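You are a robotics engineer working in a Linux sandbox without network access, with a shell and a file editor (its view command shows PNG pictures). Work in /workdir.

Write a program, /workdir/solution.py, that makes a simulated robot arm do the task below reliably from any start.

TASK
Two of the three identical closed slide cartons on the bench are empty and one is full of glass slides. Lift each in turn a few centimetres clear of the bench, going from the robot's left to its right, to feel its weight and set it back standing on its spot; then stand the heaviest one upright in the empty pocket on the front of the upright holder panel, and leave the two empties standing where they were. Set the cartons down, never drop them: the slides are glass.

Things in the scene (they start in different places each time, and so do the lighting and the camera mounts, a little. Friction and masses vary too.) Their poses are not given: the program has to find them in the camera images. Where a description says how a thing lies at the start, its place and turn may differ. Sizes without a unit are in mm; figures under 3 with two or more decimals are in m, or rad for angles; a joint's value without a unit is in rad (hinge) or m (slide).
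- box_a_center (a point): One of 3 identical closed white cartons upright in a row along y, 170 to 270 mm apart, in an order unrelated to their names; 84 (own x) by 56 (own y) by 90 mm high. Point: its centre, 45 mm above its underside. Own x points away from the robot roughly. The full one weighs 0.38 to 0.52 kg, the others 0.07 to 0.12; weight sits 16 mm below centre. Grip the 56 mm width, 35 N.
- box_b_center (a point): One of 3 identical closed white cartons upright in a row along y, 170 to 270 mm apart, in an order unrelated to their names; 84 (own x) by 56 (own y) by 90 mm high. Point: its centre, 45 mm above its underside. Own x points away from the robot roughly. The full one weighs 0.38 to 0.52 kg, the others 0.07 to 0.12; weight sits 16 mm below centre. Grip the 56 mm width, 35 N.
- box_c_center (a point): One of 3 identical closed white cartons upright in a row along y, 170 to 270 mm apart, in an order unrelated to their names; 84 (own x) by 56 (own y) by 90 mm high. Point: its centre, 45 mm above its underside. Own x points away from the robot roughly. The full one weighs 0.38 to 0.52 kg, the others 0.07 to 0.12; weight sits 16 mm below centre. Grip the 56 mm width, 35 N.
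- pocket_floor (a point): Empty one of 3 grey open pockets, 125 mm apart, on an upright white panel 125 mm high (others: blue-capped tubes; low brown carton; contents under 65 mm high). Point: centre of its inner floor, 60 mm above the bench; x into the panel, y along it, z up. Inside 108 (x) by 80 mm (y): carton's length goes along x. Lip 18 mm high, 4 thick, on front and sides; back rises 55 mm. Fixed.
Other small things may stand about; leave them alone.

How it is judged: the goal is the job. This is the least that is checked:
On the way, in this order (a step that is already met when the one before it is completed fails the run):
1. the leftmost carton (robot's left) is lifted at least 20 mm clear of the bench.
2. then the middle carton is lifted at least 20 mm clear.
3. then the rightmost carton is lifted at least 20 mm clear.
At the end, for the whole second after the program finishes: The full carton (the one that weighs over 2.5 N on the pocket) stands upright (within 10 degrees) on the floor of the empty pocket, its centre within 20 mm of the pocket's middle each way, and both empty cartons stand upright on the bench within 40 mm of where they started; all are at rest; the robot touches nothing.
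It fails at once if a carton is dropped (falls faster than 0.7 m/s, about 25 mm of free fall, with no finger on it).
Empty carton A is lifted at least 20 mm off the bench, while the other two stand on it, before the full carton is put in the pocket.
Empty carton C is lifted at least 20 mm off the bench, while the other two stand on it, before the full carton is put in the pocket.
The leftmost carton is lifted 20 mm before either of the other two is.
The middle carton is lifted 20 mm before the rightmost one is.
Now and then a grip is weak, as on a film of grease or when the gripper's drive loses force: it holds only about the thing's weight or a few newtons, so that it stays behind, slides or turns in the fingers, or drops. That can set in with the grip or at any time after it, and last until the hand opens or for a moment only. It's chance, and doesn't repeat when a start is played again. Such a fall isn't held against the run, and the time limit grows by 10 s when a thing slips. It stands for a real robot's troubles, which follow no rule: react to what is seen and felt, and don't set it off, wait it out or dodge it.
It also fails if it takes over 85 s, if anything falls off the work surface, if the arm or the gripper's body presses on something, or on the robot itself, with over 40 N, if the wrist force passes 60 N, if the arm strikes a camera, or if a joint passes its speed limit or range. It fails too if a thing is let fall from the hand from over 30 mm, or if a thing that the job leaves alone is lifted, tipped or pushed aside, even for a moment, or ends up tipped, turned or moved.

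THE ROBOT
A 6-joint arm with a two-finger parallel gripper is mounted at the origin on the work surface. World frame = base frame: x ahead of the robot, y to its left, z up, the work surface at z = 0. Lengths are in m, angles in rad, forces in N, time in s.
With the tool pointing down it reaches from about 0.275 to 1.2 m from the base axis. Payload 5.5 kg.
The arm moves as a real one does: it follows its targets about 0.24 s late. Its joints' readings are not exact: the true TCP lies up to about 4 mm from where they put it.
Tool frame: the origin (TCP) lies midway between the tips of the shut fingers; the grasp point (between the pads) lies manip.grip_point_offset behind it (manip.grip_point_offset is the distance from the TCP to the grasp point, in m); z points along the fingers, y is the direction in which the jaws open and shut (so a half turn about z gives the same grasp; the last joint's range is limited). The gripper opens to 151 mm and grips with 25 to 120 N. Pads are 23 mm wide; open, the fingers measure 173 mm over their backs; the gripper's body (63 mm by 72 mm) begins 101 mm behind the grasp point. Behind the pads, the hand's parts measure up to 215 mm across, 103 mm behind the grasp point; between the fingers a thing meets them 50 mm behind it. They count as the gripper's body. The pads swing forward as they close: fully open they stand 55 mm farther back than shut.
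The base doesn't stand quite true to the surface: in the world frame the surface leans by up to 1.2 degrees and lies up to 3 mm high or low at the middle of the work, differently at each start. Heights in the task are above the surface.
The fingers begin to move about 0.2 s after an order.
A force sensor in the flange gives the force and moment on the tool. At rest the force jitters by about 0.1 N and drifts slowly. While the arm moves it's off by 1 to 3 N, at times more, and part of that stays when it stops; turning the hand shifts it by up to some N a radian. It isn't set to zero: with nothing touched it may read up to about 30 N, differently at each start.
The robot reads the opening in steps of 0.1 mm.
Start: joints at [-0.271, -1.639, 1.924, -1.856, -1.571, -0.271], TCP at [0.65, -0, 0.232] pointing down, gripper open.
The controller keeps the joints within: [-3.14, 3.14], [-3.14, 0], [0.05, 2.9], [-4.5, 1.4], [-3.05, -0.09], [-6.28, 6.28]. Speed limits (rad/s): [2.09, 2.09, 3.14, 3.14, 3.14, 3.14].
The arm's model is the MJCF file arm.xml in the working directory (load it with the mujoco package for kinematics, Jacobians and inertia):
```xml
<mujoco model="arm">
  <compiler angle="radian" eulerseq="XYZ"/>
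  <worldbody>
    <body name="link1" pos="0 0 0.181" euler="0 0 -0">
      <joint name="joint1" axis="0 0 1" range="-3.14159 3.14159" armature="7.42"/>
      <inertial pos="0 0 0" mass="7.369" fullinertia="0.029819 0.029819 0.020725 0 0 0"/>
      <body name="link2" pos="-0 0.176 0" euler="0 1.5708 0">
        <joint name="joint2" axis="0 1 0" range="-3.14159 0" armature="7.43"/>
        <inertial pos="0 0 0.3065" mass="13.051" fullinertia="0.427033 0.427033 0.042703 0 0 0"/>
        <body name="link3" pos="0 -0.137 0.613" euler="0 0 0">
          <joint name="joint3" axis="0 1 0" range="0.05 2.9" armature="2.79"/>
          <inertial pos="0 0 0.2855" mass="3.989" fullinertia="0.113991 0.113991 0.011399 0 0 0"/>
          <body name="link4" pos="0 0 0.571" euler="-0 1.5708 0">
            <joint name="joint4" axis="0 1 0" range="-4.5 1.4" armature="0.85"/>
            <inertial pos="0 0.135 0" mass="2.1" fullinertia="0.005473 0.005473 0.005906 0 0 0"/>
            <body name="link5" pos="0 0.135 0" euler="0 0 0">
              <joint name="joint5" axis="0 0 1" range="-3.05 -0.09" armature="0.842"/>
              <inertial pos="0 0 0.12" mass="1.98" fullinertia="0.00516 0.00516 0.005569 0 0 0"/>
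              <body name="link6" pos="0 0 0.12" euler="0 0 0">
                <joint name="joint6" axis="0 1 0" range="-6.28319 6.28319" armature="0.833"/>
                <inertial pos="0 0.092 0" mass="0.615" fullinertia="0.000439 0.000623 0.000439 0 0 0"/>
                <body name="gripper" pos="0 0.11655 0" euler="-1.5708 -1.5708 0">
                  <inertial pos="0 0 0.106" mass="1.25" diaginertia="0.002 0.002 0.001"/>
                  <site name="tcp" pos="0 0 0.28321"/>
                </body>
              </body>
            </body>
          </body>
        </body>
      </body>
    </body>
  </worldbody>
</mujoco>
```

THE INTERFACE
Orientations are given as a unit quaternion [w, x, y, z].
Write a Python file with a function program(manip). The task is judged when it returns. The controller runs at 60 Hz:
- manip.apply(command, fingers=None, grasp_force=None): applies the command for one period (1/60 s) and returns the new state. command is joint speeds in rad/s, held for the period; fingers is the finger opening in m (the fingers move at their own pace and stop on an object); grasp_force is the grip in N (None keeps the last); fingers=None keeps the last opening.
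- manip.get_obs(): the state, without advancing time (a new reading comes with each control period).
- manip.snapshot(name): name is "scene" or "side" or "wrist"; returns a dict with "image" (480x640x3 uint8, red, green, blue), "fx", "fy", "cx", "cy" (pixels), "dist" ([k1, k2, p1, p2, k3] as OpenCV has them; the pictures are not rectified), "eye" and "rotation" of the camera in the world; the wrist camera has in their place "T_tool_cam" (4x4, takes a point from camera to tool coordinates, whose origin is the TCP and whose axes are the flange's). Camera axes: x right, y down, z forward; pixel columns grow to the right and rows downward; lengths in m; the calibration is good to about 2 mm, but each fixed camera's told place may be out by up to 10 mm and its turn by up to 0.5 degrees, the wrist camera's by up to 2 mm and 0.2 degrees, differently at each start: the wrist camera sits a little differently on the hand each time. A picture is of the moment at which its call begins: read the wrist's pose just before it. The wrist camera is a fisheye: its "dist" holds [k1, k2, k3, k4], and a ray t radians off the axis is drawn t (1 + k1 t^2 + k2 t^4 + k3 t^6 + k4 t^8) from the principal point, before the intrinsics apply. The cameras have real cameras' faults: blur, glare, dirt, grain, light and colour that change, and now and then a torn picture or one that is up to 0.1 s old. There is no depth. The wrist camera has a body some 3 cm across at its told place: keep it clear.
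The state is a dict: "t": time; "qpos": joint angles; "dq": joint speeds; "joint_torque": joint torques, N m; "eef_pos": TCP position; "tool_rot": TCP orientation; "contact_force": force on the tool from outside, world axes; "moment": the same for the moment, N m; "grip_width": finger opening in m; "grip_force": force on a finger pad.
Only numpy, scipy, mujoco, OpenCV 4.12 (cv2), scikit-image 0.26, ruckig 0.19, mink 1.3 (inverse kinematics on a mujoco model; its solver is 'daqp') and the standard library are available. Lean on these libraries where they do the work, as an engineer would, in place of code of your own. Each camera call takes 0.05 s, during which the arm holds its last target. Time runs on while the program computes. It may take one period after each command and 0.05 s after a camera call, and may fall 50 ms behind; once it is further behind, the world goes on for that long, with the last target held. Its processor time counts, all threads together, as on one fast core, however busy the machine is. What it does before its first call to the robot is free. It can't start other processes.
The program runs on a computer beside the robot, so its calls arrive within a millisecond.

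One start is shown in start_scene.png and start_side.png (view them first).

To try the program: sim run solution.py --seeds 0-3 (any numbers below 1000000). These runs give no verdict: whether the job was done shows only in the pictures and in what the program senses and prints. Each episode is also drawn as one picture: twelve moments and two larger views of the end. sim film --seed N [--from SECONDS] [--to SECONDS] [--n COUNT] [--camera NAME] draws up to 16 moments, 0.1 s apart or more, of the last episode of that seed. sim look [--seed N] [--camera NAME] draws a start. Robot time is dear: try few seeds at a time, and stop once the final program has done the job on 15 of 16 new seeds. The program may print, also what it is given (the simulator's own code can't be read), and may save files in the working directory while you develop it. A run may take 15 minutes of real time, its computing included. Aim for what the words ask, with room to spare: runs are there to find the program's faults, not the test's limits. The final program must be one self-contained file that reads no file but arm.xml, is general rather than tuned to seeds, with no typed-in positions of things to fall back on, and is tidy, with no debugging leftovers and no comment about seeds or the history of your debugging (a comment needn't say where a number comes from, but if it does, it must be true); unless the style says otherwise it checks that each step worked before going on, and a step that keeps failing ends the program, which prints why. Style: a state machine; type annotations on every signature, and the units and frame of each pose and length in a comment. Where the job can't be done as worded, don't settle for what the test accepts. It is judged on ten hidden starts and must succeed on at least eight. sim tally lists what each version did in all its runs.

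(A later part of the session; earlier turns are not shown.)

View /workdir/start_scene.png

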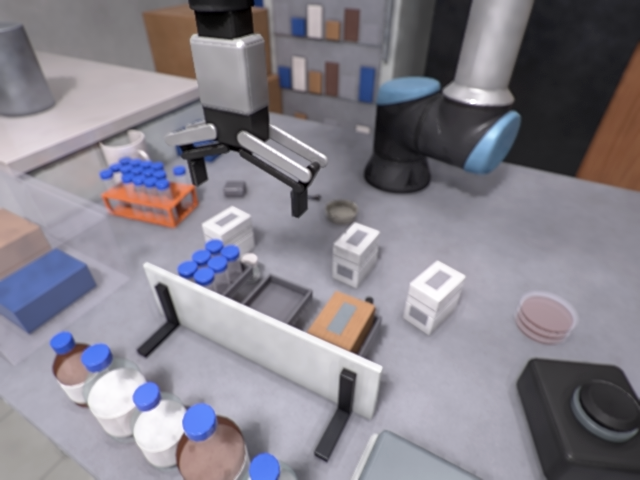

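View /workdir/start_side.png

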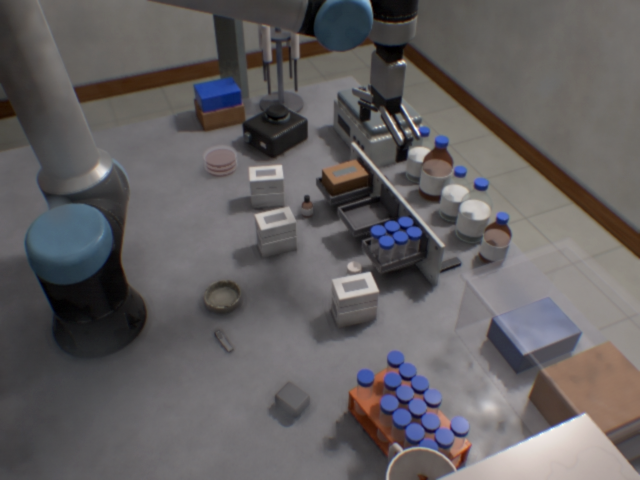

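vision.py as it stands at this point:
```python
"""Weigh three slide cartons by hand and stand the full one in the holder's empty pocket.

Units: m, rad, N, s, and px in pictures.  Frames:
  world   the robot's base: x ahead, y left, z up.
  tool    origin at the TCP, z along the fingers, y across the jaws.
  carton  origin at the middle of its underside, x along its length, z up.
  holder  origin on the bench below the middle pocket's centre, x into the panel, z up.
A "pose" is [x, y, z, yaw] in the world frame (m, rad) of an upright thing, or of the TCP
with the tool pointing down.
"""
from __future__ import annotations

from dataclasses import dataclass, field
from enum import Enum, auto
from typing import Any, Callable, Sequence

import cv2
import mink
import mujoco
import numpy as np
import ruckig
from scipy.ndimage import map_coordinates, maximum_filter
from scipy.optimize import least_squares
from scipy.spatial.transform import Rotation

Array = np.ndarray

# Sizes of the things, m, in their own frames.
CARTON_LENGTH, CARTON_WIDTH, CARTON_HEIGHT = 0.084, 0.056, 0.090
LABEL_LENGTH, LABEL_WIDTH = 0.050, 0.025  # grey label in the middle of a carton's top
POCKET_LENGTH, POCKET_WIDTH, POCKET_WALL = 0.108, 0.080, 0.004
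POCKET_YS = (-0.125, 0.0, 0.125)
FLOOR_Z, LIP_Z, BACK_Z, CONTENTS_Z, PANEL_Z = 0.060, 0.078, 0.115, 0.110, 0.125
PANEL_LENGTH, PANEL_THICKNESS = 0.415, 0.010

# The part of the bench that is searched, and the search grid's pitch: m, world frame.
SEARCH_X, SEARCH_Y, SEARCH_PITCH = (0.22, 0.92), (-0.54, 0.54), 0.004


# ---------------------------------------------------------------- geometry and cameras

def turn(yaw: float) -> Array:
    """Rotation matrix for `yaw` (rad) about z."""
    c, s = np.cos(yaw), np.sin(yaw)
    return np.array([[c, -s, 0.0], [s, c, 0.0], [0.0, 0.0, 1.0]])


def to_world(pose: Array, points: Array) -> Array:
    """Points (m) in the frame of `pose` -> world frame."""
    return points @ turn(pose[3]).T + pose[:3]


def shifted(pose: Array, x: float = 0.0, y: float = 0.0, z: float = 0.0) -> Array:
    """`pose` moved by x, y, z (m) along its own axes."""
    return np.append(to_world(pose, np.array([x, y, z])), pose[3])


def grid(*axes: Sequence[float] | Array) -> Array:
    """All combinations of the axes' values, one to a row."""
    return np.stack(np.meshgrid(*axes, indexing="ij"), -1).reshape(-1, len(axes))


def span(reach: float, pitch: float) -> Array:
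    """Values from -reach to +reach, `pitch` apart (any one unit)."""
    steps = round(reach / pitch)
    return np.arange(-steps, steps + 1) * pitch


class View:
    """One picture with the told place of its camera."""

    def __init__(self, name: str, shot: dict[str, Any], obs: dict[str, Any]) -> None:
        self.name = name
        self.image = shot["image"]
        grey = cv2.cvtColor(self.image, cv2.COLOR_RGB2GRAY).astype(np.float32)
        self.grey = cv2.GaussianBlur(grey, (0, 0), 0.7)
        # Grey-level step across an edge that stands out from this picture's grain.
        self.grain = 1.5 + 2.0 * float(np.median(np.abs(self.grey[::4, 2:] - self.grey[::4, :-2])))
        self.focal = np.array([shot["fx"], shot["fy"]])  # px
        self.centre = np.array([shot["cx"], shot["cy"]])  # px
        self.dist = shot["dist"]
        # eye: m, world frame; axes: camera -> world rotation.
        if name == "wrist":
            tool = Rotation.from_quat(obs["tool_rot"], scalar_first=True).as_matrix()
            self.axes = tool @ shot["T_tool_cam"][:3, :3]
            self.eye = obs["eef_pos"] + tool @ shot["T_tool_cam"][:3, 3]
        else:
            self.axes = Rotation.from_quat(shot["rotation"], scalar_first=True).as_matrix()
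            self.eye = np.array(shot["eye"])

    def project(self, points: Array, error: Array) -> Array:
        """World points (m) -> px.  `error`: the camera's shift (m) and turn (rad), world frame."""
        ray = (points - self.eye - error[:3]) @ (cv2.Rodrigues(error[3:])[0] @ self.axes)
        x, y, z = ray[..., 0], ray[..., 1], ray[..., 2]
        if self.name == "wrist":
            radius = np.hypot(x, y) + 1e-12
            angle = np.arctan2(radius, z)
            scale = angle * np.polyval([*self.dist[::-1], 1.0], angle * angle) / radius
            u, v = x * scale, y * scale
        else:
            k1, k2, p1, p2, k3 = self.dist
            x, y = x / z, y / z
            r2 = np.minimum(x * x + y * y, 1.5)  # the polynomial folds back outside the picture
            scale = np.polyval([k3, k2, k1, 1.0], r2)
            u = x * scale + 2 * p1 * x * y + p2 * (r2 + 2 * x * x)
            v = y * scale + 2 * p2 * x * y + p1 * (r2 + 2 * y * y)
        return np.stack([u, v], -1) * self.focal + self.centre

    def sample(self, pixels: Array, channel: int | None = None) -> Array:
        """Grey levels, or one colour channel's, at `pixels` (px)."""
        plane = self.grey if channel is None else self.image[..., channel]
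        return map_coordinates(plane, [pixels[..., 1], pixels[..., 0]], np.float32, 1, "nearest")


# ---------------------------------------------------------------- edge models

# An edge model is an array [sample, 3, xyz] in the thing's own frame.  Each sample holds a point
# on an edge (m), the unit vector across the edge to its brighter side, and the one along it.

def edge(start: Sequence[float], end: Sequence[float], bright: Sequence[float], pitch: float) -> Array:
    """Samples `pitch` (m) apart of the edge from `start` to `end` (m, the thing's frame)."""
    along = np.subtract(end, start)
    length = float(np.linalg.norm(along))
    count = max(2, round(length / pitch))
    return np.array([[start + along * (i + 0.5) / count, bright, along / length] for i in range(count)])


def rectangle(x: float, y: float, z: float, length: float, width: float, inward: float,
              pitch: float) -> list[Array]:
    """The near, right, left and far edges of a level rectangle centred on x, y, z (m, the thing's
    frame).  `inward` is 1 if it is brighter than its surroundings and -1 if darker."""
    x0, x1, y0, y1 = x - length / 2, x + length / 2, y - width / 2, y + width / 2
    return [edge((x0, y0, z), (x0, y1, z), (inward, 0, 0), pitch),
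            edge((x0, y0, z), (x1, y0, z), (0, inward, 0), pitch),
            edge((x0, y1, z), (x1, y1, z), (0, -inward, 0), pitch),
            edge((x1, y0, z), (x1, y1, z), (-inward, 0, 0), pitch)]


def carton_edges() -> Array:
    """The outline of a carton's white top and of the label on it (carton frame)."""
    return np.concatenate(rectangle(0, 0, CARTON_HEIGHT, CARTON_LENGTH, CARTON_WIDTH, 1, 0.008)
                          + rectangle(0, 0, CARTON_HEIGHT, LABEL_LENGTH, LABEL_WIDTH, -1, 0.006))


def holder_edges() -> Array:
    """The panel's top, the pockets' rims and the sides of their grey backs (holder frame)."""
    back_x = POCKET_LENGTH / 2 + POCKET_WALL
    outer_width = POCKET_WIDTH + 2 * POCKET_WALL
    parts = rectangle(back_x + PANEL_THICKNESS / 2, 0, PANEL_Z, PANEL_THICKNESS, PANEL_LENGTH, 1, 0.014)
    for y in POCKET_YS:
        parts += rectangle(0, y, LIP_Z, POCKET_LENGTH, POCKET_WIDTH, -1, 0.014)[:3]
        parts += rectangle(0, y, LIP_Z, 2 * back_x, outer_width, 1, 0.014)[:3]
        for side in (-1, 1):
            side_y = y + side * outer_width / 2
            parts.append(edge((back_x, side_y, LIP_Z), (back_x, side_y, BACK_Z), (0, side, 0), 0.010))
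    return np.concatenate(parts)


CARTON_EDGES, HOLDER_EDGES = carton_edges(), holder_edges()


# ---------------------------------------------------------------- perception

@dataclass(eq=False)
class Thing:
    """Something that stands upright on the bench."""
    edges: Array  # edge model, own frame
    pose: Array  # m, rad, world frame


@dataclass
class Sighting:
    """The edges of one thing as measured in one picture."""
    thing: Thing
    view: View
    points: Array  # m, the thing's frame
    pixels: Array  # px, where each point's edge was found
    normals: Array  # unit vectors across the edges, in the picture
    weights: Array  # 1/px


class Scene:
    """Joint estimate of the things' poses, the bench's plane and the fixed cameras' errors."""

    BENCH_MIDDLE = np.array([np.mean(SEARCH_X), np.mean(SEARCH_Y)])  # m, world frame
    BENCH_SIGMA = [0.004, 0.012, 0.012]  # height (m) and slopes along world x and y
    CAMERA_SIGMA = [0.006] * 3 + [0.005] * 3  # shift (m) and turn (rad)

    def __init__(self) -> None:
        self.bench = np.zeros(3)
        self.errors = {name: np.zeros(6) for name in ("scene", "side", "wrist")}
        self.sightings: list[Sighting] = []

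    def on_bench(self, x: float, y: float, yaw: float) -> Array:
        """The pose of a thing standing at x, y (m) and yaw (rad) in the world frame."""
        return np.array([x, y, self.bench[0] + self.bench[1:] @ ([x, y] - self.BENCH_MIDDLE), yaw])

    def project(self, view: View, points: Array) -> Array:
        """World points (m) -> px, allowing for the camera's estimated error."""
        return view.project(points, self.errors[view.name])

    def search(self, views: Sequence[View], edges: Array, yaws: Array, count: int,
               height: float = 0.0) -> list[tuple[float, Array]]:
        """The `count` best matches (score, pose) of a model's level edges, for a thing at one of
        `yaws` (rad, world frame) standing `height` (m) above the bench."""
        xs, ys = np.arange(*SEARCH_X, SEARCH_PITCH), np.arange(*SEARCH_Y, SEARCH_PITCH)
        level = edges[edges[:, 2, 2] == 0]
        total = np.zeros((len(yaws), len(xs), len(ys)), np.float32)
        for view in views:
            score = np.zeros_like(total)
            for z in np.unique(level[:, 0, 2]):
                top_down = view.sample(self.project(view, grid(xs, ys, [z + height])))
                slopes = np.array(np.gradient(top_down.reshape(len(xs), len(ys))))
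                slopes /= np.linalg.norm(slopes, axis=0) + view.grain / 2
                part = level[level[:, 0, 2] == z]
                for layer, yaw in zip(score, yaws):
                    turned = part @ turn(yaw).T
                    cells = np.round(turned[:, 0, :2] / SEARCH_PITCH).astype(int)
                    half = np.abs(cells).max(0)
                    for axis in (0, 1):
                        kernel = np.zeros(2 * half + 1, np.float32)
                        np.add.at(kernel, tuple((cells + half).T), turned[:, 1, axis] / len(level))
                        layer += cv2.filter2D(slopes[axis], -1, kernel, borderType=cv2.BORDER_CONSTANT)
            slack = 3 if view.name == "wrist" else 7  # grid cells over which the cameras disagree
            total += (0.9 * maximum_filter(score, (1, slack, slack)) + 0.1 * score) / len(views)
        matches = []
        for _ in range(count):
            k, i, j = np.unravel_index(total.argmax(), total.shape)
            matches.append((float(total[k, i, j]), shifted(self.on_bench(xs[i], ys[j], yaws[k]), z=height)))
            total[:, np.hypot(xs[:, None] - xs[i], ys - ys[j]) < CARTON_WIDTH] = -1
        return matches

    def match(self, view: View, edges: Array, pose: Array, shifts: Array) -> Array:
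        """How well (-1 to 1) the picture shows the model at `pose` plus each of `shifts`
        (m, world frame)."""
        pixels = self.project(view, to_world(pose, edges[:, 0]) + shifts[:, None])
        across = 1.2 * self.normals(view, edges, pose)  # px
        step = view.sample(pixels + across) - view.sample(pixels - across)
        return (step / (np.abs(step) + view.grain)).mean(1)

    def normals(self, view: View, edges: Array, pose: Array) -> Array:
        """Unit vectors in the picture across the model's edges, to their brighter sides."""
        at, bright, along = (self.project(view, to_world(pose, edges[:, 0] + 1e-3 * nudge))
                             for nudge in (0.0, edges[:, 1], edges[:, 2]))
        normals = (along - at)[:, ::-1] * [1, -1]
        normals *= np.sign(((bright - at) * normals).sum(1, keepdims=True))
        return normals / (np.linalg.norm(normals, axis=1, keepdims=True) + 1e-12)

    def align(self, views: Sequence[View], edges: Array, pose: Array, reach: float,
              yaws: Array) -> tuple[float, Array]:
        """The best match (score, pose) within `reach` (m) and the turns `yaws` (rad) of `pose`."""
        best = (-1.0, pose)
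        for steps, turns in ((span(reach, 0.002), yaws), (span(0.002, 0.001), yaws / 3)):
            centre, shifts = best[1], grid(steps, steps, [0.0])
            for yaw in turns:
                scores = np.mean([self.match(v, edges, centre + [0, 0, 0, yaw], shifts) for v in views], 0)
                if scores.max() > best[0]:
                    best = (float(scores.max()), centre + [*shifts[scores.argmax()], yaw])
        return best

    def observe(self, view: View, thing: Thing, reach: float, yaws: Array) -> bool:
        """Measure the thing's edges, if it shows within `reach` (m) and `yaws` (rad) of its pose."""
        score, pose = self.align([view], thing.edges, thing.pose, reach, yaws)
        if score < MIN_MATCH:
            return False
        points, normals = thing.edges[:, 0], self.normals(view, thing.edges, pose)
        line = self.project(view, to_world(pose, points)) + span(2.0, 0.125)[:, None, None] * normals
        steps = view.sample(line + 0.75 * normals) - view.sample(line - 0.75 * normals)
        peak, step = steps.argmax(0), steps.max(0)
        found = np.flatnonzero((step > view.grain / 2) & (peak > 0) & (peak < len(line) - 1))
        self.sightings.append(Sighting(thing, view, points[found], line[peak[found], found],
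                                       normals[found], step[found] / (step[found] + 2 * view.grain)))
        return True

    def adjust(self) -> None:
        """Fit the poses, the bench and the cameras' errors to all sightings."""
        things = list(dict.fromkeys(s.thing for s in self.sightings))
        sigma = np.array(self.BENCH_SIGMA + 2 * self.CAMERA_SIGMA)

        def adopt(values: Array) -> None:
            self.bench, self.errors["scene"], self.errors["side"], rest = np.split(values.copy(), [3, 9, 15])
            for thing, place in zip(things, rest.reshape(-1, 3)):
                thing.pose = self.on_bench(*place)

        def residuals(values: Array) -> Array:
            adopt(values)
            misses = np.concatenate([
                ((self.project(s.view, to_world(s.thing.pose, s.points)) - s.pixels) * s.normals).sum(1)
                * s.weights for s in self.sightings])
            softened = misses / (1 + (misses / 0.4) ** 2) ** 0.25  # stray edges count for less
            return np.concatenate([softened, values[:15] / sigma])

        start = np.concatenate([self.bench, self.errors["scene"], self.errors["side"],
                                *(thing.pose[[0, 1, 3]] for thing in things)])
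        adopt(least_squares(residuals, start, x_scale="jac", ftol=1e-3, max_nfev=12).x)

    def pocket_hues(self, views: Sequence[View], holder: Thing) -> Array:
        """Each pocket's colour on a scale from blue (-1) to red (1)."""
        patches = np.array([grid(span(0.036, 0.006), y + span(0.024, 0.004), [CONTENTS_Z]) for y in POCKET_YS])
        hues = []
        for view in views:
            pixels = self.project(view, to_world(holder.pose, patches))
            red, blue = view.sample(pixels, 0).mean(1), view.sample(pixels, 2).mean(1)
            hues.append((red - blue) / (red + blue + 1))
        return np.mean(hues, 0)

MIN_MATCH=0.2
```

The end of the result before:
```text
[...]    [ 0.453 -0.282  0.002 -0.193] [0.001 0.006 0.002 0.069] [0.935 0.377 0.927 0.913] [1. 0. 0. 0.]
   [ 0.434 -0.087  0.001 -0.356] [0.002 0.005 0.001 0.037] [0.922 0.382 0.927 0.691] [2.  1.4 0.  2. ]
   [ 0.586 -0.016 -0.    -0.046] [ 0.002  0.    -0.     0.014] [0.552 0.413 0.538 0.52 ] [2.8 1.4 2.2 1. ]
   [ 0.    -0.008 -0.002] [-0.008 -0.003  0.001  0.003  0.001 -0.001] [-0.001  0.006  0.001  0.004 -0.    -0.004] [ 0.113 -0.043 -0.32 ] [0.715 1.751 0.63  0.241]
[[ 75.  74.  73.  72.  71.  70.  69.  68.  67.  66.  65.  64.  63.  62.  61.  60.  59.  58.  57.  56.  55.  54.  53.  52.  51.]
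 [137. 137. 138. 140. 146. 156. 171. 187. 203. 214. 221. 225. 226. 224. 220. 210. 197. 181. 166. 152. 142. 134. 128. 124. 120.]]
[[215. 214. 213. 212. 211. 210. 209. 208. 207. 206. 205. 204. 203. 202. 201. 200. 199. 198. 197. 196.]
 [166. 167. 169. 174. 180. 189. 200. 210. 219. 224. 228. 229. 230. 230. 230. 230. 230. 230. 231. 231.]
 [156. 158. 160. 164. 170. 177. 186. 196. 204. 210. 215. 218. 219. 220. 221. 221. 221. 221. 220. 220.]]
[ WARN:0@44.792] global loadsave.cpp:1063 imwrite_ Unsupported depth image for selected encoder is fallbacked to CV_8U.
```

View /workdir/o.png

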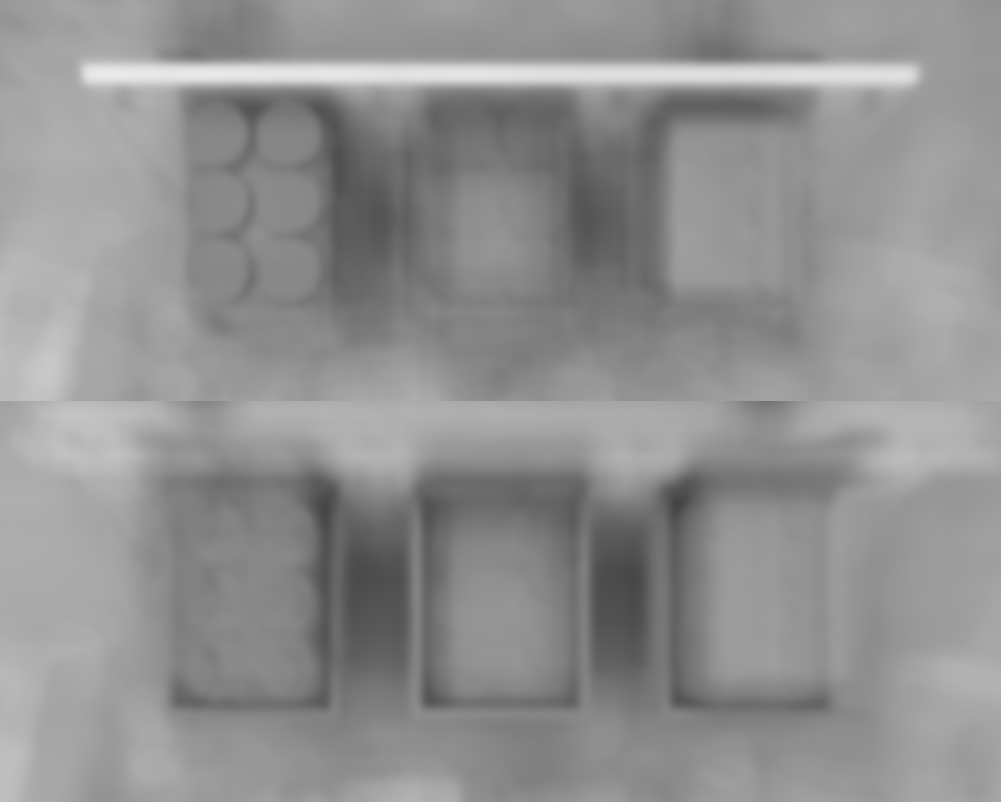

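```bash
cd /workdir; python - <<'E'
s=open('vision.py').read()
s=s.replace("0.415, 0.010","0.418, 0.010")
s=s.replace("""    parts = rectangle(back_x + PANEL_THICKNESS / 2, 0, PANEL_Z, PANEL_THICKNESS, PANEL_LENGTH, 1, 0.014)
""","""    top = (back_x + PANEL_THICKNESS / 2, 0, PANEL_Z, PANEL_THICKNESS, PANEL_LENGTH, 1)
    # The short ends are sampled densely: they tell the holder's place along the panel.
    parts = rectangle(*top, 0.014)[::3] + rectangle(*top, 0.001)[1:3]
""")
s=s.replace("across = 1.2 *","across = 0.9 *")
open('vision.py','w').write(s)
E
cat > t.py <<'E'
from vision import *
import glob,pickle,time
cv2.setNumThreads(1)
np.set_printoptions(precision=3,suppress=True,linewidth=200)
ims=[]
for f in sorted(glob.glob('data/p1*')):
    s,l=pickle.load(open(f,'rb'))
    V=[View(s[i][0],*s[i][2:]) for i in (1,4,6,3)]
    sc=Scene()
    T=[Thing(CARTON_EDGES,p) for _,p in sc.search(V[:3],CARTON_EDGES,np.radians(np.arange(-90,90,7.5)),3)]
    for x in T:
        for v in V[:3]: sc.observe(v,x,.016,span(.1,.05))
    sc.adjust()
    h=sc.search(V[:3],HOLDER_EDGES,span(.5,.03),2)
    a,p=sc.align(V,HOLDER_EDGES,h[0][1],.022,span(.024,.012))
    x=Thing(HOLDER_EDGES,p)
    for v in V: sc.observe(v,x,.004,span(.01,.01))
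    sc.adjust()
    al=[sc.align([v],x.edges,x.pose,.016,span(.02,.01)) for v in V]
    print(f,np.array([a for a,_ in h]),round(a,2),x.pose,x.pose-h[0][1],(x.pose-p),np.array([a[0] for a in al]),np.array([1e3*np.linalg.norm((a[1]-x.pose)[:2]) for a in al]).round(1))
    v=V[3]; im=cv2.resize(v.image,None,fx=3,fy=3,interpolation=cv2.INTER_CUBIC); uv=(sc.project(v,to_world(x.pose,x.edges[:,0]))*3+1).round().astype(int)
    for u in uv: im[u[1],u[0]]=(255,0,0)
    c=uv.mean(0).astype(int); ims.append(im[c[1]-125:c[1]+125,c[0]-330:c[0]+330])
cv2.imwrite('o.png',np.hstack([np.vstack(ims[:5]),np.vstack(ims[5:])])[...,::-1])
E
OMP_NUM_THREADS=1 python t.py
```

View /workdir/o.png

```text
data/p1_0.9554.pkl [0.385 0.277] 0.47 [ 0.577 -0.031  0.002  0.074] [ 0.001  0.001 -0.001  0.014] [ 0.001 -0.001 -0.001  0.002] [0.568 0.392 0.579 0.484] [1.  1.  0.  2.2]
data/p1_0.9695.pkl [0.362 0.263] 0.44 [0.632 0.007 0.004 0.054] [-0.    -0.001  0.    -0.006] [ 0.001 -0.     0.     0.006] [0.581 0.387 0.423 0.439] [1.  1.  1.4 1. ]
data/p1_0.9765.pkl [0.404 0.299] 0.46 [ 0.559 -0.088  0.    -0.042] [-0.001 -0.     0.    -0.012] [ 0.    -0.001  0.    -0.004] [0.577 0.366 0.566 0.45 ] [0.  1.4 1.  1.4]
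data/p1_0.9778.pkl [0.382 0.296] 0.48 [ 0.619  0.021 -0.001 -0.025] [ 0.003  0.001 -0.001  0.005] [ 0.001 -0.    -0.001 -0.003] [0.551 0.405 0.551 0.541] [1. 1. 0. 0.]
data/p1_0.9803.pkl [0.342 0.265] 0.44 [ 0.65   0.041  0.002 -0.051] [-0.002 -0.003 -0.003  0.009] [ 0.001  0.001 -0.003  0.001] [0.522 0.358 0.456 0.521] [1.  1.  1.4 1. ]
data/p1_0.9817.pkl [0.455 0.291] 0.54 [ 0.657 -0.083 -0.001  0.03 ] [ 0.001 -0.003 -0.002 -0.   ] [ 0.002 -0.001 -0.002  0.004] [0.609 0.41  0.612 0.591] [1.4 2.2 1.  2.2]
data/p1_0.9831.pkl [0.402 0.279] 0.48 [ 0.576 -0.095 -0.001 -0.062] [ 0.004  0.001 -0.003 -0.002] [ 0.002 -0.001 -0.003  0.002] [0.518 0.354 0.563 0.528] [3.6 3.2 2.2 1.4]
data/p1_0.9847.pkl [0.417 0.279] 0.52 [ 0.62  -0.031  0.     0.066] [-0.    -0.003 -0.001  0.006] [ 0.001 -0.001 -0.001 -0.002] [0.555 0.415 0.593 0.605] [1.4 0.  0.  1. ]
data/p1_0.9907.pkl [0.335 0.261] 0.37 [0.655 0.05  0.    0.072] [ 0.003  0.002 -0.003  0.012] [ 0.002  0.    -0.003  0.004] [0.505 0.314 0.394 0.401] [2.  1.  4.1 1. ]
data/p1_1.0073.pkl [0.412 0.295] 0.51 [ 0.586 -0.016 -0.    -0.045] [ 0.002  0.    -0.001  0.015] [ 0.001  0.    -0.001  0.003] [0.575 0.435 0.573 0.553] [1.4 2.2 2.2 1. ]
```

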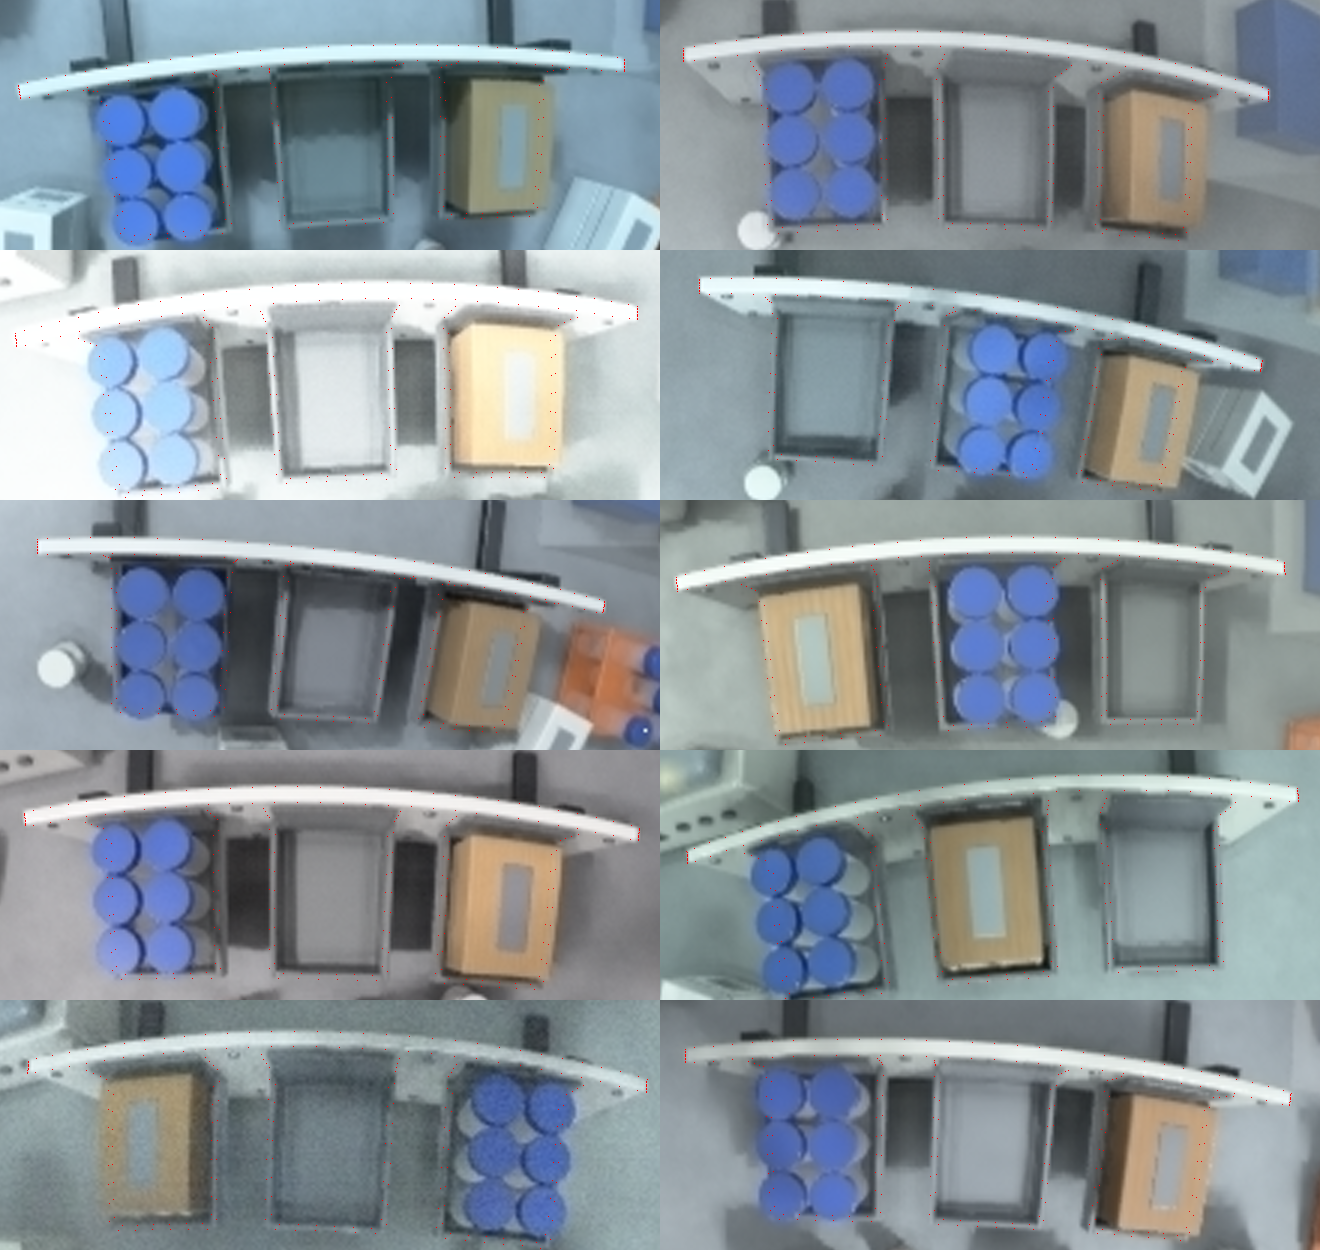

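```bash
cd /workdir; python - <<'E'
s=open('vision.py').read().replace("\nMIN_MATCH=0.2\n","")
s=s.replace('''

# ---------------------------------------------------------------- geometry and cameras
''','''
CAMERAS = ("wrist", "scene", "side")
ANY_YAW = np.radians(np.arange(-90.0, 90.0, 7.5))  # rad, world frame; cartons look alike end for end
CARTON_MATCH, HOLDER_MATCH = 0.5, 0.25  # least edge-match scores (1 is perfect) that count as seen

# Handling.  Heights are in m above the surface that the carton stands on.
PERIOD = 1 / 60  # s
GRIP_FORCE = 35.0  # N
OPENING = 0.080  # m, jaws open around a carton
GRASP_HEIGHT = 0.058  # grasp point: well above the centre of mass, so that a carton hangs upright
PAD_SWING = 0.006  # m along tool z by which the pads stand back when they hold a carton
LIFT_HEIGHT = 0.036  # carton's underside while it is weighed
CARRY_HEIGHT = 0.145  # carton's underside on the way to the pocket
HOVER_HEIGHT = 0.160  # TCP while the empty hand travels
SURVEY_POSE = np.array([0.34, 0.0, 0.24, 0.0])  # m, rad, world frame: the hand hides nothing here
MAX_SAG = 0.008  # m that a carton may sink in the fingers and still count as held
FULL_MARGIN = 1.5  # N by which the full carton must outweigh the others
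MAX_FAILURES = 4  # of one step on one carton


# ---------------------------------------------------------------- geometry and cameras
''')
s=s.replace('''    pose: Array  # m, rad, world frame

''','''    pose: Array  # m, rad, world frame
    min_match: float

''').replace("score < MIN_MATCH","score < thing.min_match")
s+='''

# ---------------------------------------------------------------- arm

class Arm:
    """Smooth motion of the downward-pointing hand, and its senses."""

    def __init__(self, manip: Any) -> None:
        self.manip = manip
        self.obs: dict[str, Any] = manip.get_obs()
        self.joints = mink.Configuration(MODEL, self.obs["qpos"])  # the controller's targets, rad
        self.task = mink.FrameTask("tcp", "site", position_cost=1.0, orientation_cost=1.0)
        tcp = self.joints.get_transform_frame_to_world("tcp", "site")
        self.planner = ruckig.Ruckig(4, PERIOD)
        self.plan, self.next = ruckig.InputParameter(4), ruckig.OutputParameter(4)
        self.plan.current_position = [*tcp.translation(), tcp.rotation().compute_yaw_radians()]
        self.plan.max_acceleration = [1.0, 1.0, 1.0, 4.0]  # m/s^2, rad/s^2
        self.plan.max_jerk = [10.0, 10.0, 10.0, 40.0]  # m/s^3, rad/s^3
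        self.plan.synchronization = ruckig.Synchronization.Phase

    @property
    def target(self) -> Array:
        """The commanded TCP pose (m, rad, world frame)."""
        return np.array(self.plan.current_position)

    @property
    def pose(self) -> Array:
        """The measured TCP pose (m, rad, world frame)."""
        tool = Rotation.from_quat(self.obs["tool_rot"], scalar_first=True).as_matrix()
        return np.append(self.obs["eef_pos"], np.arctan2(tool[1, 0], tool[0, 0]))

    def step(self, fingers: float | None = None) -> None:
        """Drive the joints to `target` for one period; `fingers` is a new opening (m)."""
        x, y, z, yaw = self.target
        self.task.set_target(mink.SE3(np.array([0, np.cos(yaw / 2), np.sin(yaw / 2), 0, x, y, z])))
        speeds = mink.solve_ik(self.joints, [self.task], PERIOD, "daqp", damping=1e-9)
        speeds /= max(1.0, np.abs(speeds).max() / 1.6)  # rad/s, under every joint's limit
        self.joints.integrate_inplace(speeds, PERIOD)
        self.obs = self.manip.apply(speeds, fingers=fingers, grasp_force=GRIP_FORCE)

    def move(self, goal: Array, speed: float = 0.4, stop: Callable[[], bool] | None = None) -> bool:
        """Command a straight move to the TCP pose `goal` (m, rad, world frame) at `speed` (m/s).
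        Halts and returns False as soon as `stop` holds."""
        self.plan.target_position = goal
        self.plan.max_velocity = [speed, speed, speed, 1.0]
        moving = True
        while moving:
            moving = self.planner.update(self.plan, self.next) == ruckig.Result.Working
            self.next.pass_to_input(self.plan)
            self.step()
            if stop and stop():
                self.halt()
                return False
        return True

    def settle(self, stop: Callable[[], bool] | None = None, within: float = 0.0004) -> bool:
        """Let the lagging arm come `within` (m) of its target; False if `stop` halted it."""
        for _ in range(round(1.2 / PERIOD)):
            if np.linalg.norm((self.pose - self.target) * [1, 1, 1, 0.1]) < within:
                break
            self.step()
            if stop and stop():
                self.halt()
                return False
        return True

    def halt(self) -> None:
        """Pull the target back to where the lagging arm is."""
        self.plan.current_position = self.pose
        self.plan.current_velocity = self.plan.current_acceleration = [0.0] * 4
        for _ in range(6):
            self.step()

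    def upward_force(self, duration: float) -> float:
        """Hold still for `duration` (s); the mean force on the tool along world z (N, not zeroed)."""
        readings = []
        for _ in range(round(duration / PERIOD)):
            self.step()
            readings.append(self.obs["contact_force"][2])
        return float(np.mean(readings))

    def pushed_up(self, level: float) -> Callable[[], bool]:
        """A test for the world-z force reading staying above `level` (N) for a few periods."""
        recent = deque([-np.inf], maxlen=3)

        def test() -> bool:
            recent.append(self.obs["contact_force"][2])
            return min(recent) > level
        return test

    def set_fingers(self, opening: float) -> None:
        """Order an `opening` (m) and wait until the fingers have stopped."""
        widths = []
        for _ in range(round(2.5 / PERIOD)):
            self.step(opening)
            widths.append(self.obs["grip_width"])
            if len(widths) * PERIOD > 0.45 and np.ptp(widths[-8:]) < 0.0003:
                break

    def spans_carton(self) -> bool:
        """Whether the fingers are a carton's width apart."""
        return abs(self.obs["grip_width"] - CARTON_WIDTH) < 0.005

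    def look(self, names: Sequence[str] = CAMERAS) -> list[View]:
        """A picture from each of the named cameras."""
        views = []
        for name in names:
            obs = self.manip.get_obs()
            views.append(View(name, self.manip.snapshot(name), obs))
        return views


# ---------------------------------------------------------------- state machine

class State(Enum):
    FIND_CARTONS = auto()
    FIND_POCKET = auto()
    APPROACH = auto()
    GRASP = auto()
    WEIGH = auto()
    SET_BACK = auto()
    CHOOSE = auto()
    RAISE = auto()
    CARRY = auto()
    INSERT = auto()
    VERIFY = auto()
    RECOVER = auto()
    DONE = auto()
    FAILED = auto()


class Job:
    """The state machine: each state is the method of that name, which returns the next state."""

    def __init__(self, manip: Any) -> None:
        self.arm, self.scene = Arm(manip), Scene()
        self.state = State.FIND_CARTONS
        self.failures: Counter[tuple[State, int]] = Counter()
        self.grasp_z = GRASP_HEIGHT - manip.grip_point_offset - PAD_SWING  # TCP, m, carton frame
        self.survey: list[View] = []
        self.spots: list[Array] = []  # the cartons' start poses, left to right (m, rad, world frame)
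        self.poses: list[Array] = []  # where they were last seen (m, rad, world frame)
        self.pocket = np.zeros(4)  # pose of the empty pocket's floor (m, rad, world frame)
        self.weights: dict[int, float] = {}  # N
        self.index = 0  # the carton being handled
        self.chosen = False  # whether that is the full one, bound for the pocket
        self.tare = 0.0  # N, world-z force reading with the hand empty
        self.held = np.zeros(3)  # held carton's underside from the TCP: m, world axes turned by the hand's yaw

    def run(self) -> None:
        """Step through the states until the job is done or has failed."""
        while self.state not in (State.DONE, State.FAILED):
            self.state = getattr(self, self.state.name.lower())()

    def say(self, message: str) -> None:
        """Print a line of progress."""
        print(f"{self.arm.obs['t']:5.1f} s {self.state.name}: {message}")

    def retry(self, reason: str, state: State) -> State:
        """Count a failure of this step and go on in `state`, unless the step keeps failing."""
        self.failures[self.state, self.index] += 1
        if self.failures[self.state, self.index] >= MAX_FAILURES:
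            self.say(f"giving up: {reason}")
            return State.FAILED
        self.say(reason)
        return state

    def hover(self, pose: Array) -> None:
        """Bring the empty hand over `pose` (m, rad, world frame), drawn back for a clear view."""
        arm = self.arm
        goal = shifted(self.scene.on_bench(*pose[[0, 1, 3]]), x=-0.015, z=HOVER_HEIGHT)
        if arm.target[2] < goal[2] - 0.02:
            arm.move(shifted(arm.target, z=goal[2] - arm.target[2]))
        arm.move(goal)
        arm.settle()

    def locate_held(self) -> float:
        """Update `held` from new pictures; returns how far the carton has sunk in the fingers (m)."""
        views, hand = self.arm.look(), self.arm.pose
        offsets = grid(span(0.012, 0.002), span(0.002, 0.002), np.arange(-0.046, 0.007, 0.002) - self.grasp_z)
        shifts = offsets @ turn(hand[3]).T
        scores = np.mean([self.scene.match(view, CARTON_EDGES, hand, shifts) for view in views], 0)
        self.held = offsets[scores.argmax()]
        self.say(f"held {self.held + [0, 0, self.grasp_z]} {scores.max():.2f}")  # DEV
        return float(-self.held[2] - self.grasp_z)

    def touch_down(self, surface: float) -> bool:
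        """Lower the held carton until it is borne; True if that was at `surface` (m, world z)."""
        arm = self.arm
        contact = shifted(arm.target, z=surface - self.held[2] - arm.target[2])
        jammed = arm.pushed_up(self.tare + 6.0)
        free = True
        if arm.target[2] > contact[2] + 0.007:
            free = arm.move(shifted(contact, z=0.007), 0.08, jammed) and arm.settle(jammed, 0.003)
        if free:
            free = arm.move(shifted(contact, z=-0.015), 0.012, arm.pushed_up(self.tare + 2.5))
        self.say(f"touch {free} {arm.pose[2] - contact[2]:.4f}")  # DEV
        return not free and arm.pose[2] < contact[2] + 0.009

    def find_cartons(self) -> State:
        """Find the three cartons, and calibrate the fixed cameras on them."""
        arm = self.arm
        side = arm.look(["side"])  # taken first: the drawn-back hand may come into this view
        arm.step(OPENING)
        arm.move(shifted(SURVEY_POSE, z=0.06 * self.failures[self.state, 0]))
        arm.settle()
        self.survey, self.scene = side + arm.look(["scene", "wrist"]), Scene()
        matches = self.scene.search(self.survey, CARTON_EDGES, ANY_YAW, 3)
        cartons = [Thing(CARTON_EDGES, pose, CARTON_MATCH) for _, pose in matches]
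        for carton in cartons:
            if sum(self.scene.observe(view, carton, 0.016, span(0.1, 0.05)) for view in self.survey) < 1:
                return self.retry("three cartons are not in sight", State.FIND_CARTONS)
        self.scene.adjust()
        self.spots = sorted((carton.pose for carton in cartons), key=lambda pose: -pose[1])
        self.poses = list(self.spots)
        self.say(f"cartons at {np.round(self.spots, 3).tolist()}")
        return State.FIND_POCKET

    def find_pocket(self) -> State:
        """Find the holder, measure it from close by and pick the pocket that is neither blue nor brown."""
        arm, scene = self.arm, self.scene
        (_, pose), = scene.search(self.survey, HOLDER_EDGES, span(0.45, 0.03), 1)
        arm.move(shifted(pose, x=-0.16, z=HOVER_HEIGHT + 0.02))
        arm.settle()
        views = self.survey + arm.look(["wrist"])
        score, pose = scene.align(views, HOLDER_EDGES, pose, 0.014, span(0.024, 0.012))
        holder = Thing(HOLDER_EDGES, pose, HOLDER_MATCH)
        hues = scene.pocket_hues([view for view in views if view.name != "side"], holder)
        if score < HOLDER_MATCH or np.diff(np.sort(hues)).min() < 0.03:
            arm.move(SURVEY_POSE)
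            arm.settle()
            self.survey = arm.look()
            return self.retry("no holder with one empty pocket is in sight", State.FIND_POCKET)
        for view in views:
            scene.observe(view, holder, 0.004, span(0.01, 0.01))
        scene.adjust()
        centre = shifted(holder.pose, y=POCKET_YS[np.argsort(hues)[1]])
        self.pocket = shifted(scene.on_bench(*centre[[0, 1, 3]]), z=FLOOR_Z)
        self.say(f"empty pocket at {np.round(self.pocket, 3).tolist()}")
        return State.APPROACH

    def approach(self) -> State:
        """Hover over the carton and measure its pose afresh."""
        self.hover(self.poses[self.index])
        views = self.arm.look()
        guess = self.scene.on_bench(*self.poses[self.index][[0, 1, 3]])
        score, pose = self.scene.align(views, CARTON_EDGES, guess, 0.010, span(0.09, 0.03))
        self.say(f"{score:.2f} {np.round(pose - guess, 4)}")  # DEV
        if score < CARTON_MATCH:
            return self.retry("the carton is not where it was", State.RECOVER)
        self.poses[self.index] = pose
        return State.GRASP

    def grasp(self) -> State:
        """Go down around the carton, zero the force reading and close on the carton's width."""
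        arm, pose = self.arm, self.poses[self.index]
        blocked = arm.pushed_up(arm.upward_force(0.05) + 8.0)
        if not (arm.move(shifted(pose, z=CARTON_HEIGHT + 0.015), 0.2, blocked)
                and arm.move(shifted(pose, z=self.grasp_z), 0.12, blocked) and arm.settle(blocked)):
            return self.retry("the fingers met something on the way down", State.APPROACH)
        self.tare = arm.upward_force(0.25)
        arm.set_fingers(0.0)
        if not arm.spans_carton():
            arm.set_fingers(OPENING)
            return self.retry("the fingers did not close on a carton's width", State.APPROACH)
        return State.RAISE if self.chosen else State.WEIGH

    def weigh(self) -> State:
        """Lift the carton clear of the bench, see that it came along, and feel its weight."""
        arm = self.arm
        arm.move(shifted(arm.target, z=LIFT_HEIGHT), 0.1)
        arm.settle()
        weight = self.tare - arm.upward_force(0.3)
        if self.locate_held() > MAX_SAG or not arm.spans_carton():
            return self.retry("the carton slipped in the fingers", State.SET_BACK)
        self.weights[self.index] = weight
        self.say(f"carton {self.index + 1} from the left weighs {weight:.2f} N")
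        return State.SET_BACK

    def set_back(self) -> State:
        """Stand the carton on its spot, let go, and see that it stands."""
        arm, pose = self.arm, self.poses[self.index]
        self.touch_down(pose[2])
        arm.set_fingers(OPENING)
        self.say(f"tare {arm.upward_force(0.1) - self.tare:.2f}")  # DEV
        self.hover(pose)
        score, seen = self.scene.align(arm.look(), CARTON_EDGES, pose, 0.008, span(0.06, 0.03))
        self.say(f"{score:.2f} {np.round(seen - pose, 4)}")  # DEV
        if score < CARTON_MATCH:
            return self.retry("the carton is not standing on its spot", State.RECOVER)
        self.poses[self.index] = seen
        return State.CHOOSE

    def choose(self) -> State:
        """Take the leftmost carton not yet weighed or, when all are, the heaviest."""
        waiting = [index for index in range(len(self.spots)) if index not in self.weights]
        if waiting:
            self.index = waiting[0]
            return State.APPROACH
        _, second, heaviest = sorted(self.weights, key=self.weights.get)
        if self.weights[heaviest] - self.weights[second] < FULL_MARGIN:
            self.weights.clear()
            return self.retry("no carton is clearly the heaviest", State.CHOOSE)
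        self.index, self.chosen = heaviest, True
        return State.APPROACH

    def raise_(self) -> State:
        pass

    def carry(self) -> State:
        """Raise the full carton above everything on the way and bring it over the pocket."""
        arm = self.arm
        arm.move(shifted(arm.target, z=CARRY_HEIGHT), 0.25)
        arm.settle(within=0.001)
        if self.locate_held() > MAX_SAG or not arm.spans_carton():
            return self.retry("the carton slipped in the fingers", State.SET_BACK)
        arm.move(shifted(self.pocket, x=-self.held[0], z=CARRY_HEIGHT - FLOOR_Z + self.grasp_z), 0.3)
        arm.settle(within=0.001)
        if not arm.spans_carton():
            return self.retry("the carton fell from the fingers", State.RECOVER)
        self.locate_held()
        return State.INSERT

    def insert(self) -> State:
        """Lower the carton to the pocket's floor and let go."""
        arm = self.arm
        self.touch_down(self.pocket[2])
        arm.set_fingers(OPENING)
        return State.VERIFY

    def verify(self) -> State:
        arm = self.arm
        arm.move(shifted(arm.target, z=0.12))
        arm.settle()
        score, seen = self.scene.align(arm.look(), CARTON_EDGES, self.pocket, 0.014, span(0.09, 0.03))
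        self.say(f"{score:.2f} {np.round(seen - self.pocket, 4)}")
        return State.DONE

    def recover(self) -> State:
        self.arm.set_fingers(OPENING)
        self.arm.move(shifted(self.arm.target, z=0.24-self.arm.target[2]))
        self.arm.move(SURVEY_POSE); self.arm.settle(); self.arm.look()
        return State.FAILED


def program(manip: Any) -> None:
    """Entry point."""
    cv2.setNumThreads(1)
    Job(manip).run()
'''
s=s.replace("State.RAISE if","State.CARRY if").replace("from dataclasses import dataclass, field","from collections import Counter, deque\nfrom dataclasses import dataclass").replace("Array = np.ndarray\n",'Array = np.ndarray\n\nMODEL = mujoco.MjModel.from_xml_path("arm.xml")\n')
open('solution.py','w').write(s)
E
cat > devtail.py <<'E'

import pickle
_LOG=[];_SHOTS=[];_J=[None]
_step=Arm.step
def _s(self,fingers=None):
    _step(self,fingers); _LOG.append(dict(self.obs,cmd=self.target,state=_J[0].state.name))
Arm.step=_s
_vi=View.__init__
def _v(self,name,shot,obs):
    _vi(self,name,shot,obs); _SHOTS.append((name,_J[0].state.name,shot,obs))
View.__init__=_v
def program(manip):
    cv2.setNumThreads(1)
    j=_J[0]=Job(manip)
    try: j.run()
    finally:
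        key='%.4f_%.4f'%tuple(_SHOTS[0][2]['eye'][::2]); print('log',key)
        pickle.dump((_SHOTS,_LOG,dict(errors=j.scene.errors,bench=j.scene.bench,pocket=j.pocket,spots=j.spots)),open(f'data/r_{key}.pkl','wb'))
E
cat solution.py devtail.py > dev.py; sim run dev.py --seeds 0-2; python -c "import matplotlib; print(1)"
```

```text
seed 0: ran (49.85 s, 1.57 s of it while the program computed)
  peaks (forces smoothed over 0.04 s; joint_speed as a share of its limit): {'wrist_N': 22.24, 'joint_speed': 0.43}
  printed:
      1.9 s FIND_CARTONS: cartons at [[0.434, 0.131, 0.006, -0.753], [0.486, -0.033, 0.003, 0.172], [0.513, -0.199, 0.001, 0.099]]
      4.7 s FIND_POCKET: empty pocket at [0.632, 0.007, 0.063, 0.052]
      6.6 s APPROACH: 0.63 [ 0.002  0.002  0.    -0.01 ]
     10.8 s WEIGH: held [-2.00000000e-03 -2.00000000e-03  4.16333634e-17] 0.51
     10.8 s WEIGH: carton 1 from the left weighs 1.04 N
     13.6 s SET_BACK: touch True -0.0128
     14.2 s SET_BACK: tare 0.30
     15.8 s SET_BACK: 0.63 [-0.001 -0.001  0.     0.   ]
     17.8 s APPROACH: 0.74 [ 0.002  0.002  0.    -0.01 ]
     22.7 s WEIGH: held [ 2.00000000e-03 -2.00000000e-03  4.16333634e-17] 0.61
     22.7 s WEIGH: carton 2 from the left weighs 5.27 N
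     24.5 s SET_BACK: touch False 0.0002
     25.1 s SET_BACK: tare -0.42
     26.7 s SET_BACK: 0.72 [ 0.    -0.001  0.     0.   ]
     28.4 s APPROACH: 0.75 [ 0.001  0.     0.    -0.02 ]
     32.5 s WEIGH: held [ 2.00000000e-03 -2.00000000e-03  4.16333634e-17] 0.62
     32.5 s WEIGH: carton 3 from the left weighs 1.60 N
     34.4 s SET_BACK: touch False 0.0001
     35.0 s SET_BACK: tare 0.27
     36.6 s SET_BACK: 0.77 [ 0.001 -0.001  0.    -0.01 ]
     38.2 s APPROACH: 0.74 [0.   0.   0.   0.01]
     42.5 s CARRY: held [ 0.    -0.002 -0.002] 0.63
     44.0 s CARRY: held [ 0.    -0.002 -0.002] 0.59
     46.5 s INSERT: touch False -0.0004
     48.3 s VERIFY: 0.74 [ 0.    -0.002  0.     0.   ]
    log 0.1210_0.9649
seed 1: ran (49.73 s, 1.55 s of it while the program computed)
  peaks (forces smoothed over 0.04 s; joint_speed as a share of its limit): {'wrist_N': 25.76, 'joint_speed': 0.48}
  printed:
      1.9 s FIND_CARTONS: cartons at [[0.441, 0.349, 0.005, 0.554], [0.42, -0.104, 0.003, 0.369], [0.557, -0.358, 0.001, -0.438]]
      4.5 s FIND_POCKET: empty pocket at [0.583, 0.03, 0.059, -0.061]
      6.9 s APPROACH: 0.91 [0.    0.002 0.    0.01 ]
     11.1 s WEIGH: held [0.00000000e+00 0.00000000e+00 4.16333634e-17] 0.69
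     11.1 s WEIGH: carton 1 from the left weighs 1.74 N
     13.0 s SET_BACK: touch False 0.0001
     13.6 s SET_BACK: tare 0.20
     15.2 s SET_BACK: 0.91 [0.001 0.    0.    0.   ]
     17.5 s APPROACH: 0.90 [ 0.    -0.001  0.     0.01 ]
     21.7 s WEIGH: held [0.00000000e+00 0.00000000e+00 4.16333634e-17] 0.71
     21.7 s WEIGH: carton 2 from the left weighs 1.10 N
     23.5 s SET_BACK: touch False 0.0001
     24.1 s SET_BACK: tare -0.09
     25.8 s SET_BACK: 0.90 [0. 0. 0. 0.]
     27.6 s APPROACH: 0.85 [ 0.    -0.002  0.     0.01 ]
     32.5 s WEIGH: held [ 0.     0.    -0.002] 0.73
     32.5 s WEIGH: carton 3 from the left weighs 5.30 N
     34.5 s SET_BACK: touch False -0.0018
     35.1 s SET_BACK: tare -0.04
     36.7 s SET_BACK: 0.85 [ 0.001  0.001  0.    -0.02 ]
     37.4 s APPROACH: 0.85 [0.   0.   0.   0.02]
     41.6 s CARRY: held [ 0.     0.    -0.002] 0.58
     43.9 s CARRY: held [0.00000000e+00 0.00000000e+00 4.16333634e-17] 0.67
     46.4 s INSERT: touch False -0.0001
     48.2 s VERIFY: 0.91 [-0.001  0.     0.     0.   ]
    log 0.1364_0.9954
seed 2: ran (49.78 s, 1.71 s of it while the program computed)
  peaks (forces smoothed over 0.04 s; joint_speed as a share of its limit): {'wrist_N': 24.6, 'joint_speed': 0.47}
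  printed:
      1.9 s FIND_CARTONS: cartons at [[0.496, 0.222, 0.006, -0.171], [0.484, 0.008, 0.002, 0.082], [0.356, -0.291, -0.002, -0.356]]
      4.7 s FIND_POCKET: empty pocket at [0.628, -0.155, 0.059, 0.065]
      6.7 s APPROACH: 0.88 [ 0.001  0.002  0.    -0.01 ]
     10.9 s WEIGH: held [ 2.00000000e-03 -2.00000000e-03  4.16333634e-17] 0.76
     10.9 s WEIGH: carton 1 from the left weighs 1.71 N
     12.7 s SET_BACK: touch False 0.0002
     13.3 s SET_BACK: tare 0.18
     14.9 s SET_BACK: 0.87 [ 0.    -0.002  0.     0.   ]
     16.7 s APPROACH: 0.89 [0.001 0.    0.    0.   ]
     21.6 s WEIGH: held [ 0.    -0.002 -0.002] 0.71
     21.6 s WEIGH: carton 2 from the left weighs 5.14 N
     23.5 s SET_BACK: touch False -0.0018
     24.1 s SET_BACK: tare 0.72
     25.8 s SET_BACK: 0.90 [ 0.    -0.002  0.     0.01 ]
     27.7 s APPROACH: 0.84 [ 0.001 -0.001  0.    -0.03 ]
     31.9 s WEIGH: held [ 2.00000000e-03 -2.00000000e-03  4.16333634e-17] 0.68
     31.9 s WEIGH: carton 3 from the left weighs 1.82 N
     33.7 s SET_BACK: touch False 0.0002
     34.3 s SET_BACK: tare -0.20
     36.0 s SET_BACK: 0.84 [ 0.    -0.001  0.     0.01 ]
     37.9 s APPROACH: 0.90 [0. 0. 0. 0.]
     42.2 s CARRY: held [ 0.002 -0.002 -0.002] 0.67
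     43.8 s CARRY: held [ 0.    -0.002 -0.002] 0.69
     46.3 s INSERT: touch False -0.0015
     48.2 s VERIFY: 0.89 [-0.003 -0.001  0.     0.   ]
    log 0.1146_0.9968
seed 0 drawn, picture: /workdir/pics/film_15_0.png
seed 1 drawn, picture: /workdir/pics/film_15_1.png
seed 2 drawn, picture: /workdir/pics/film_15_2.png
3 run
Traceback (most recent call last):
  File "<string>", line 1, in <module>
    import matplotlib; print(1)
    ^^^^^^^^^^^^^^^^^
ModuleNotFoundError: No module named 'matplotlib'
```

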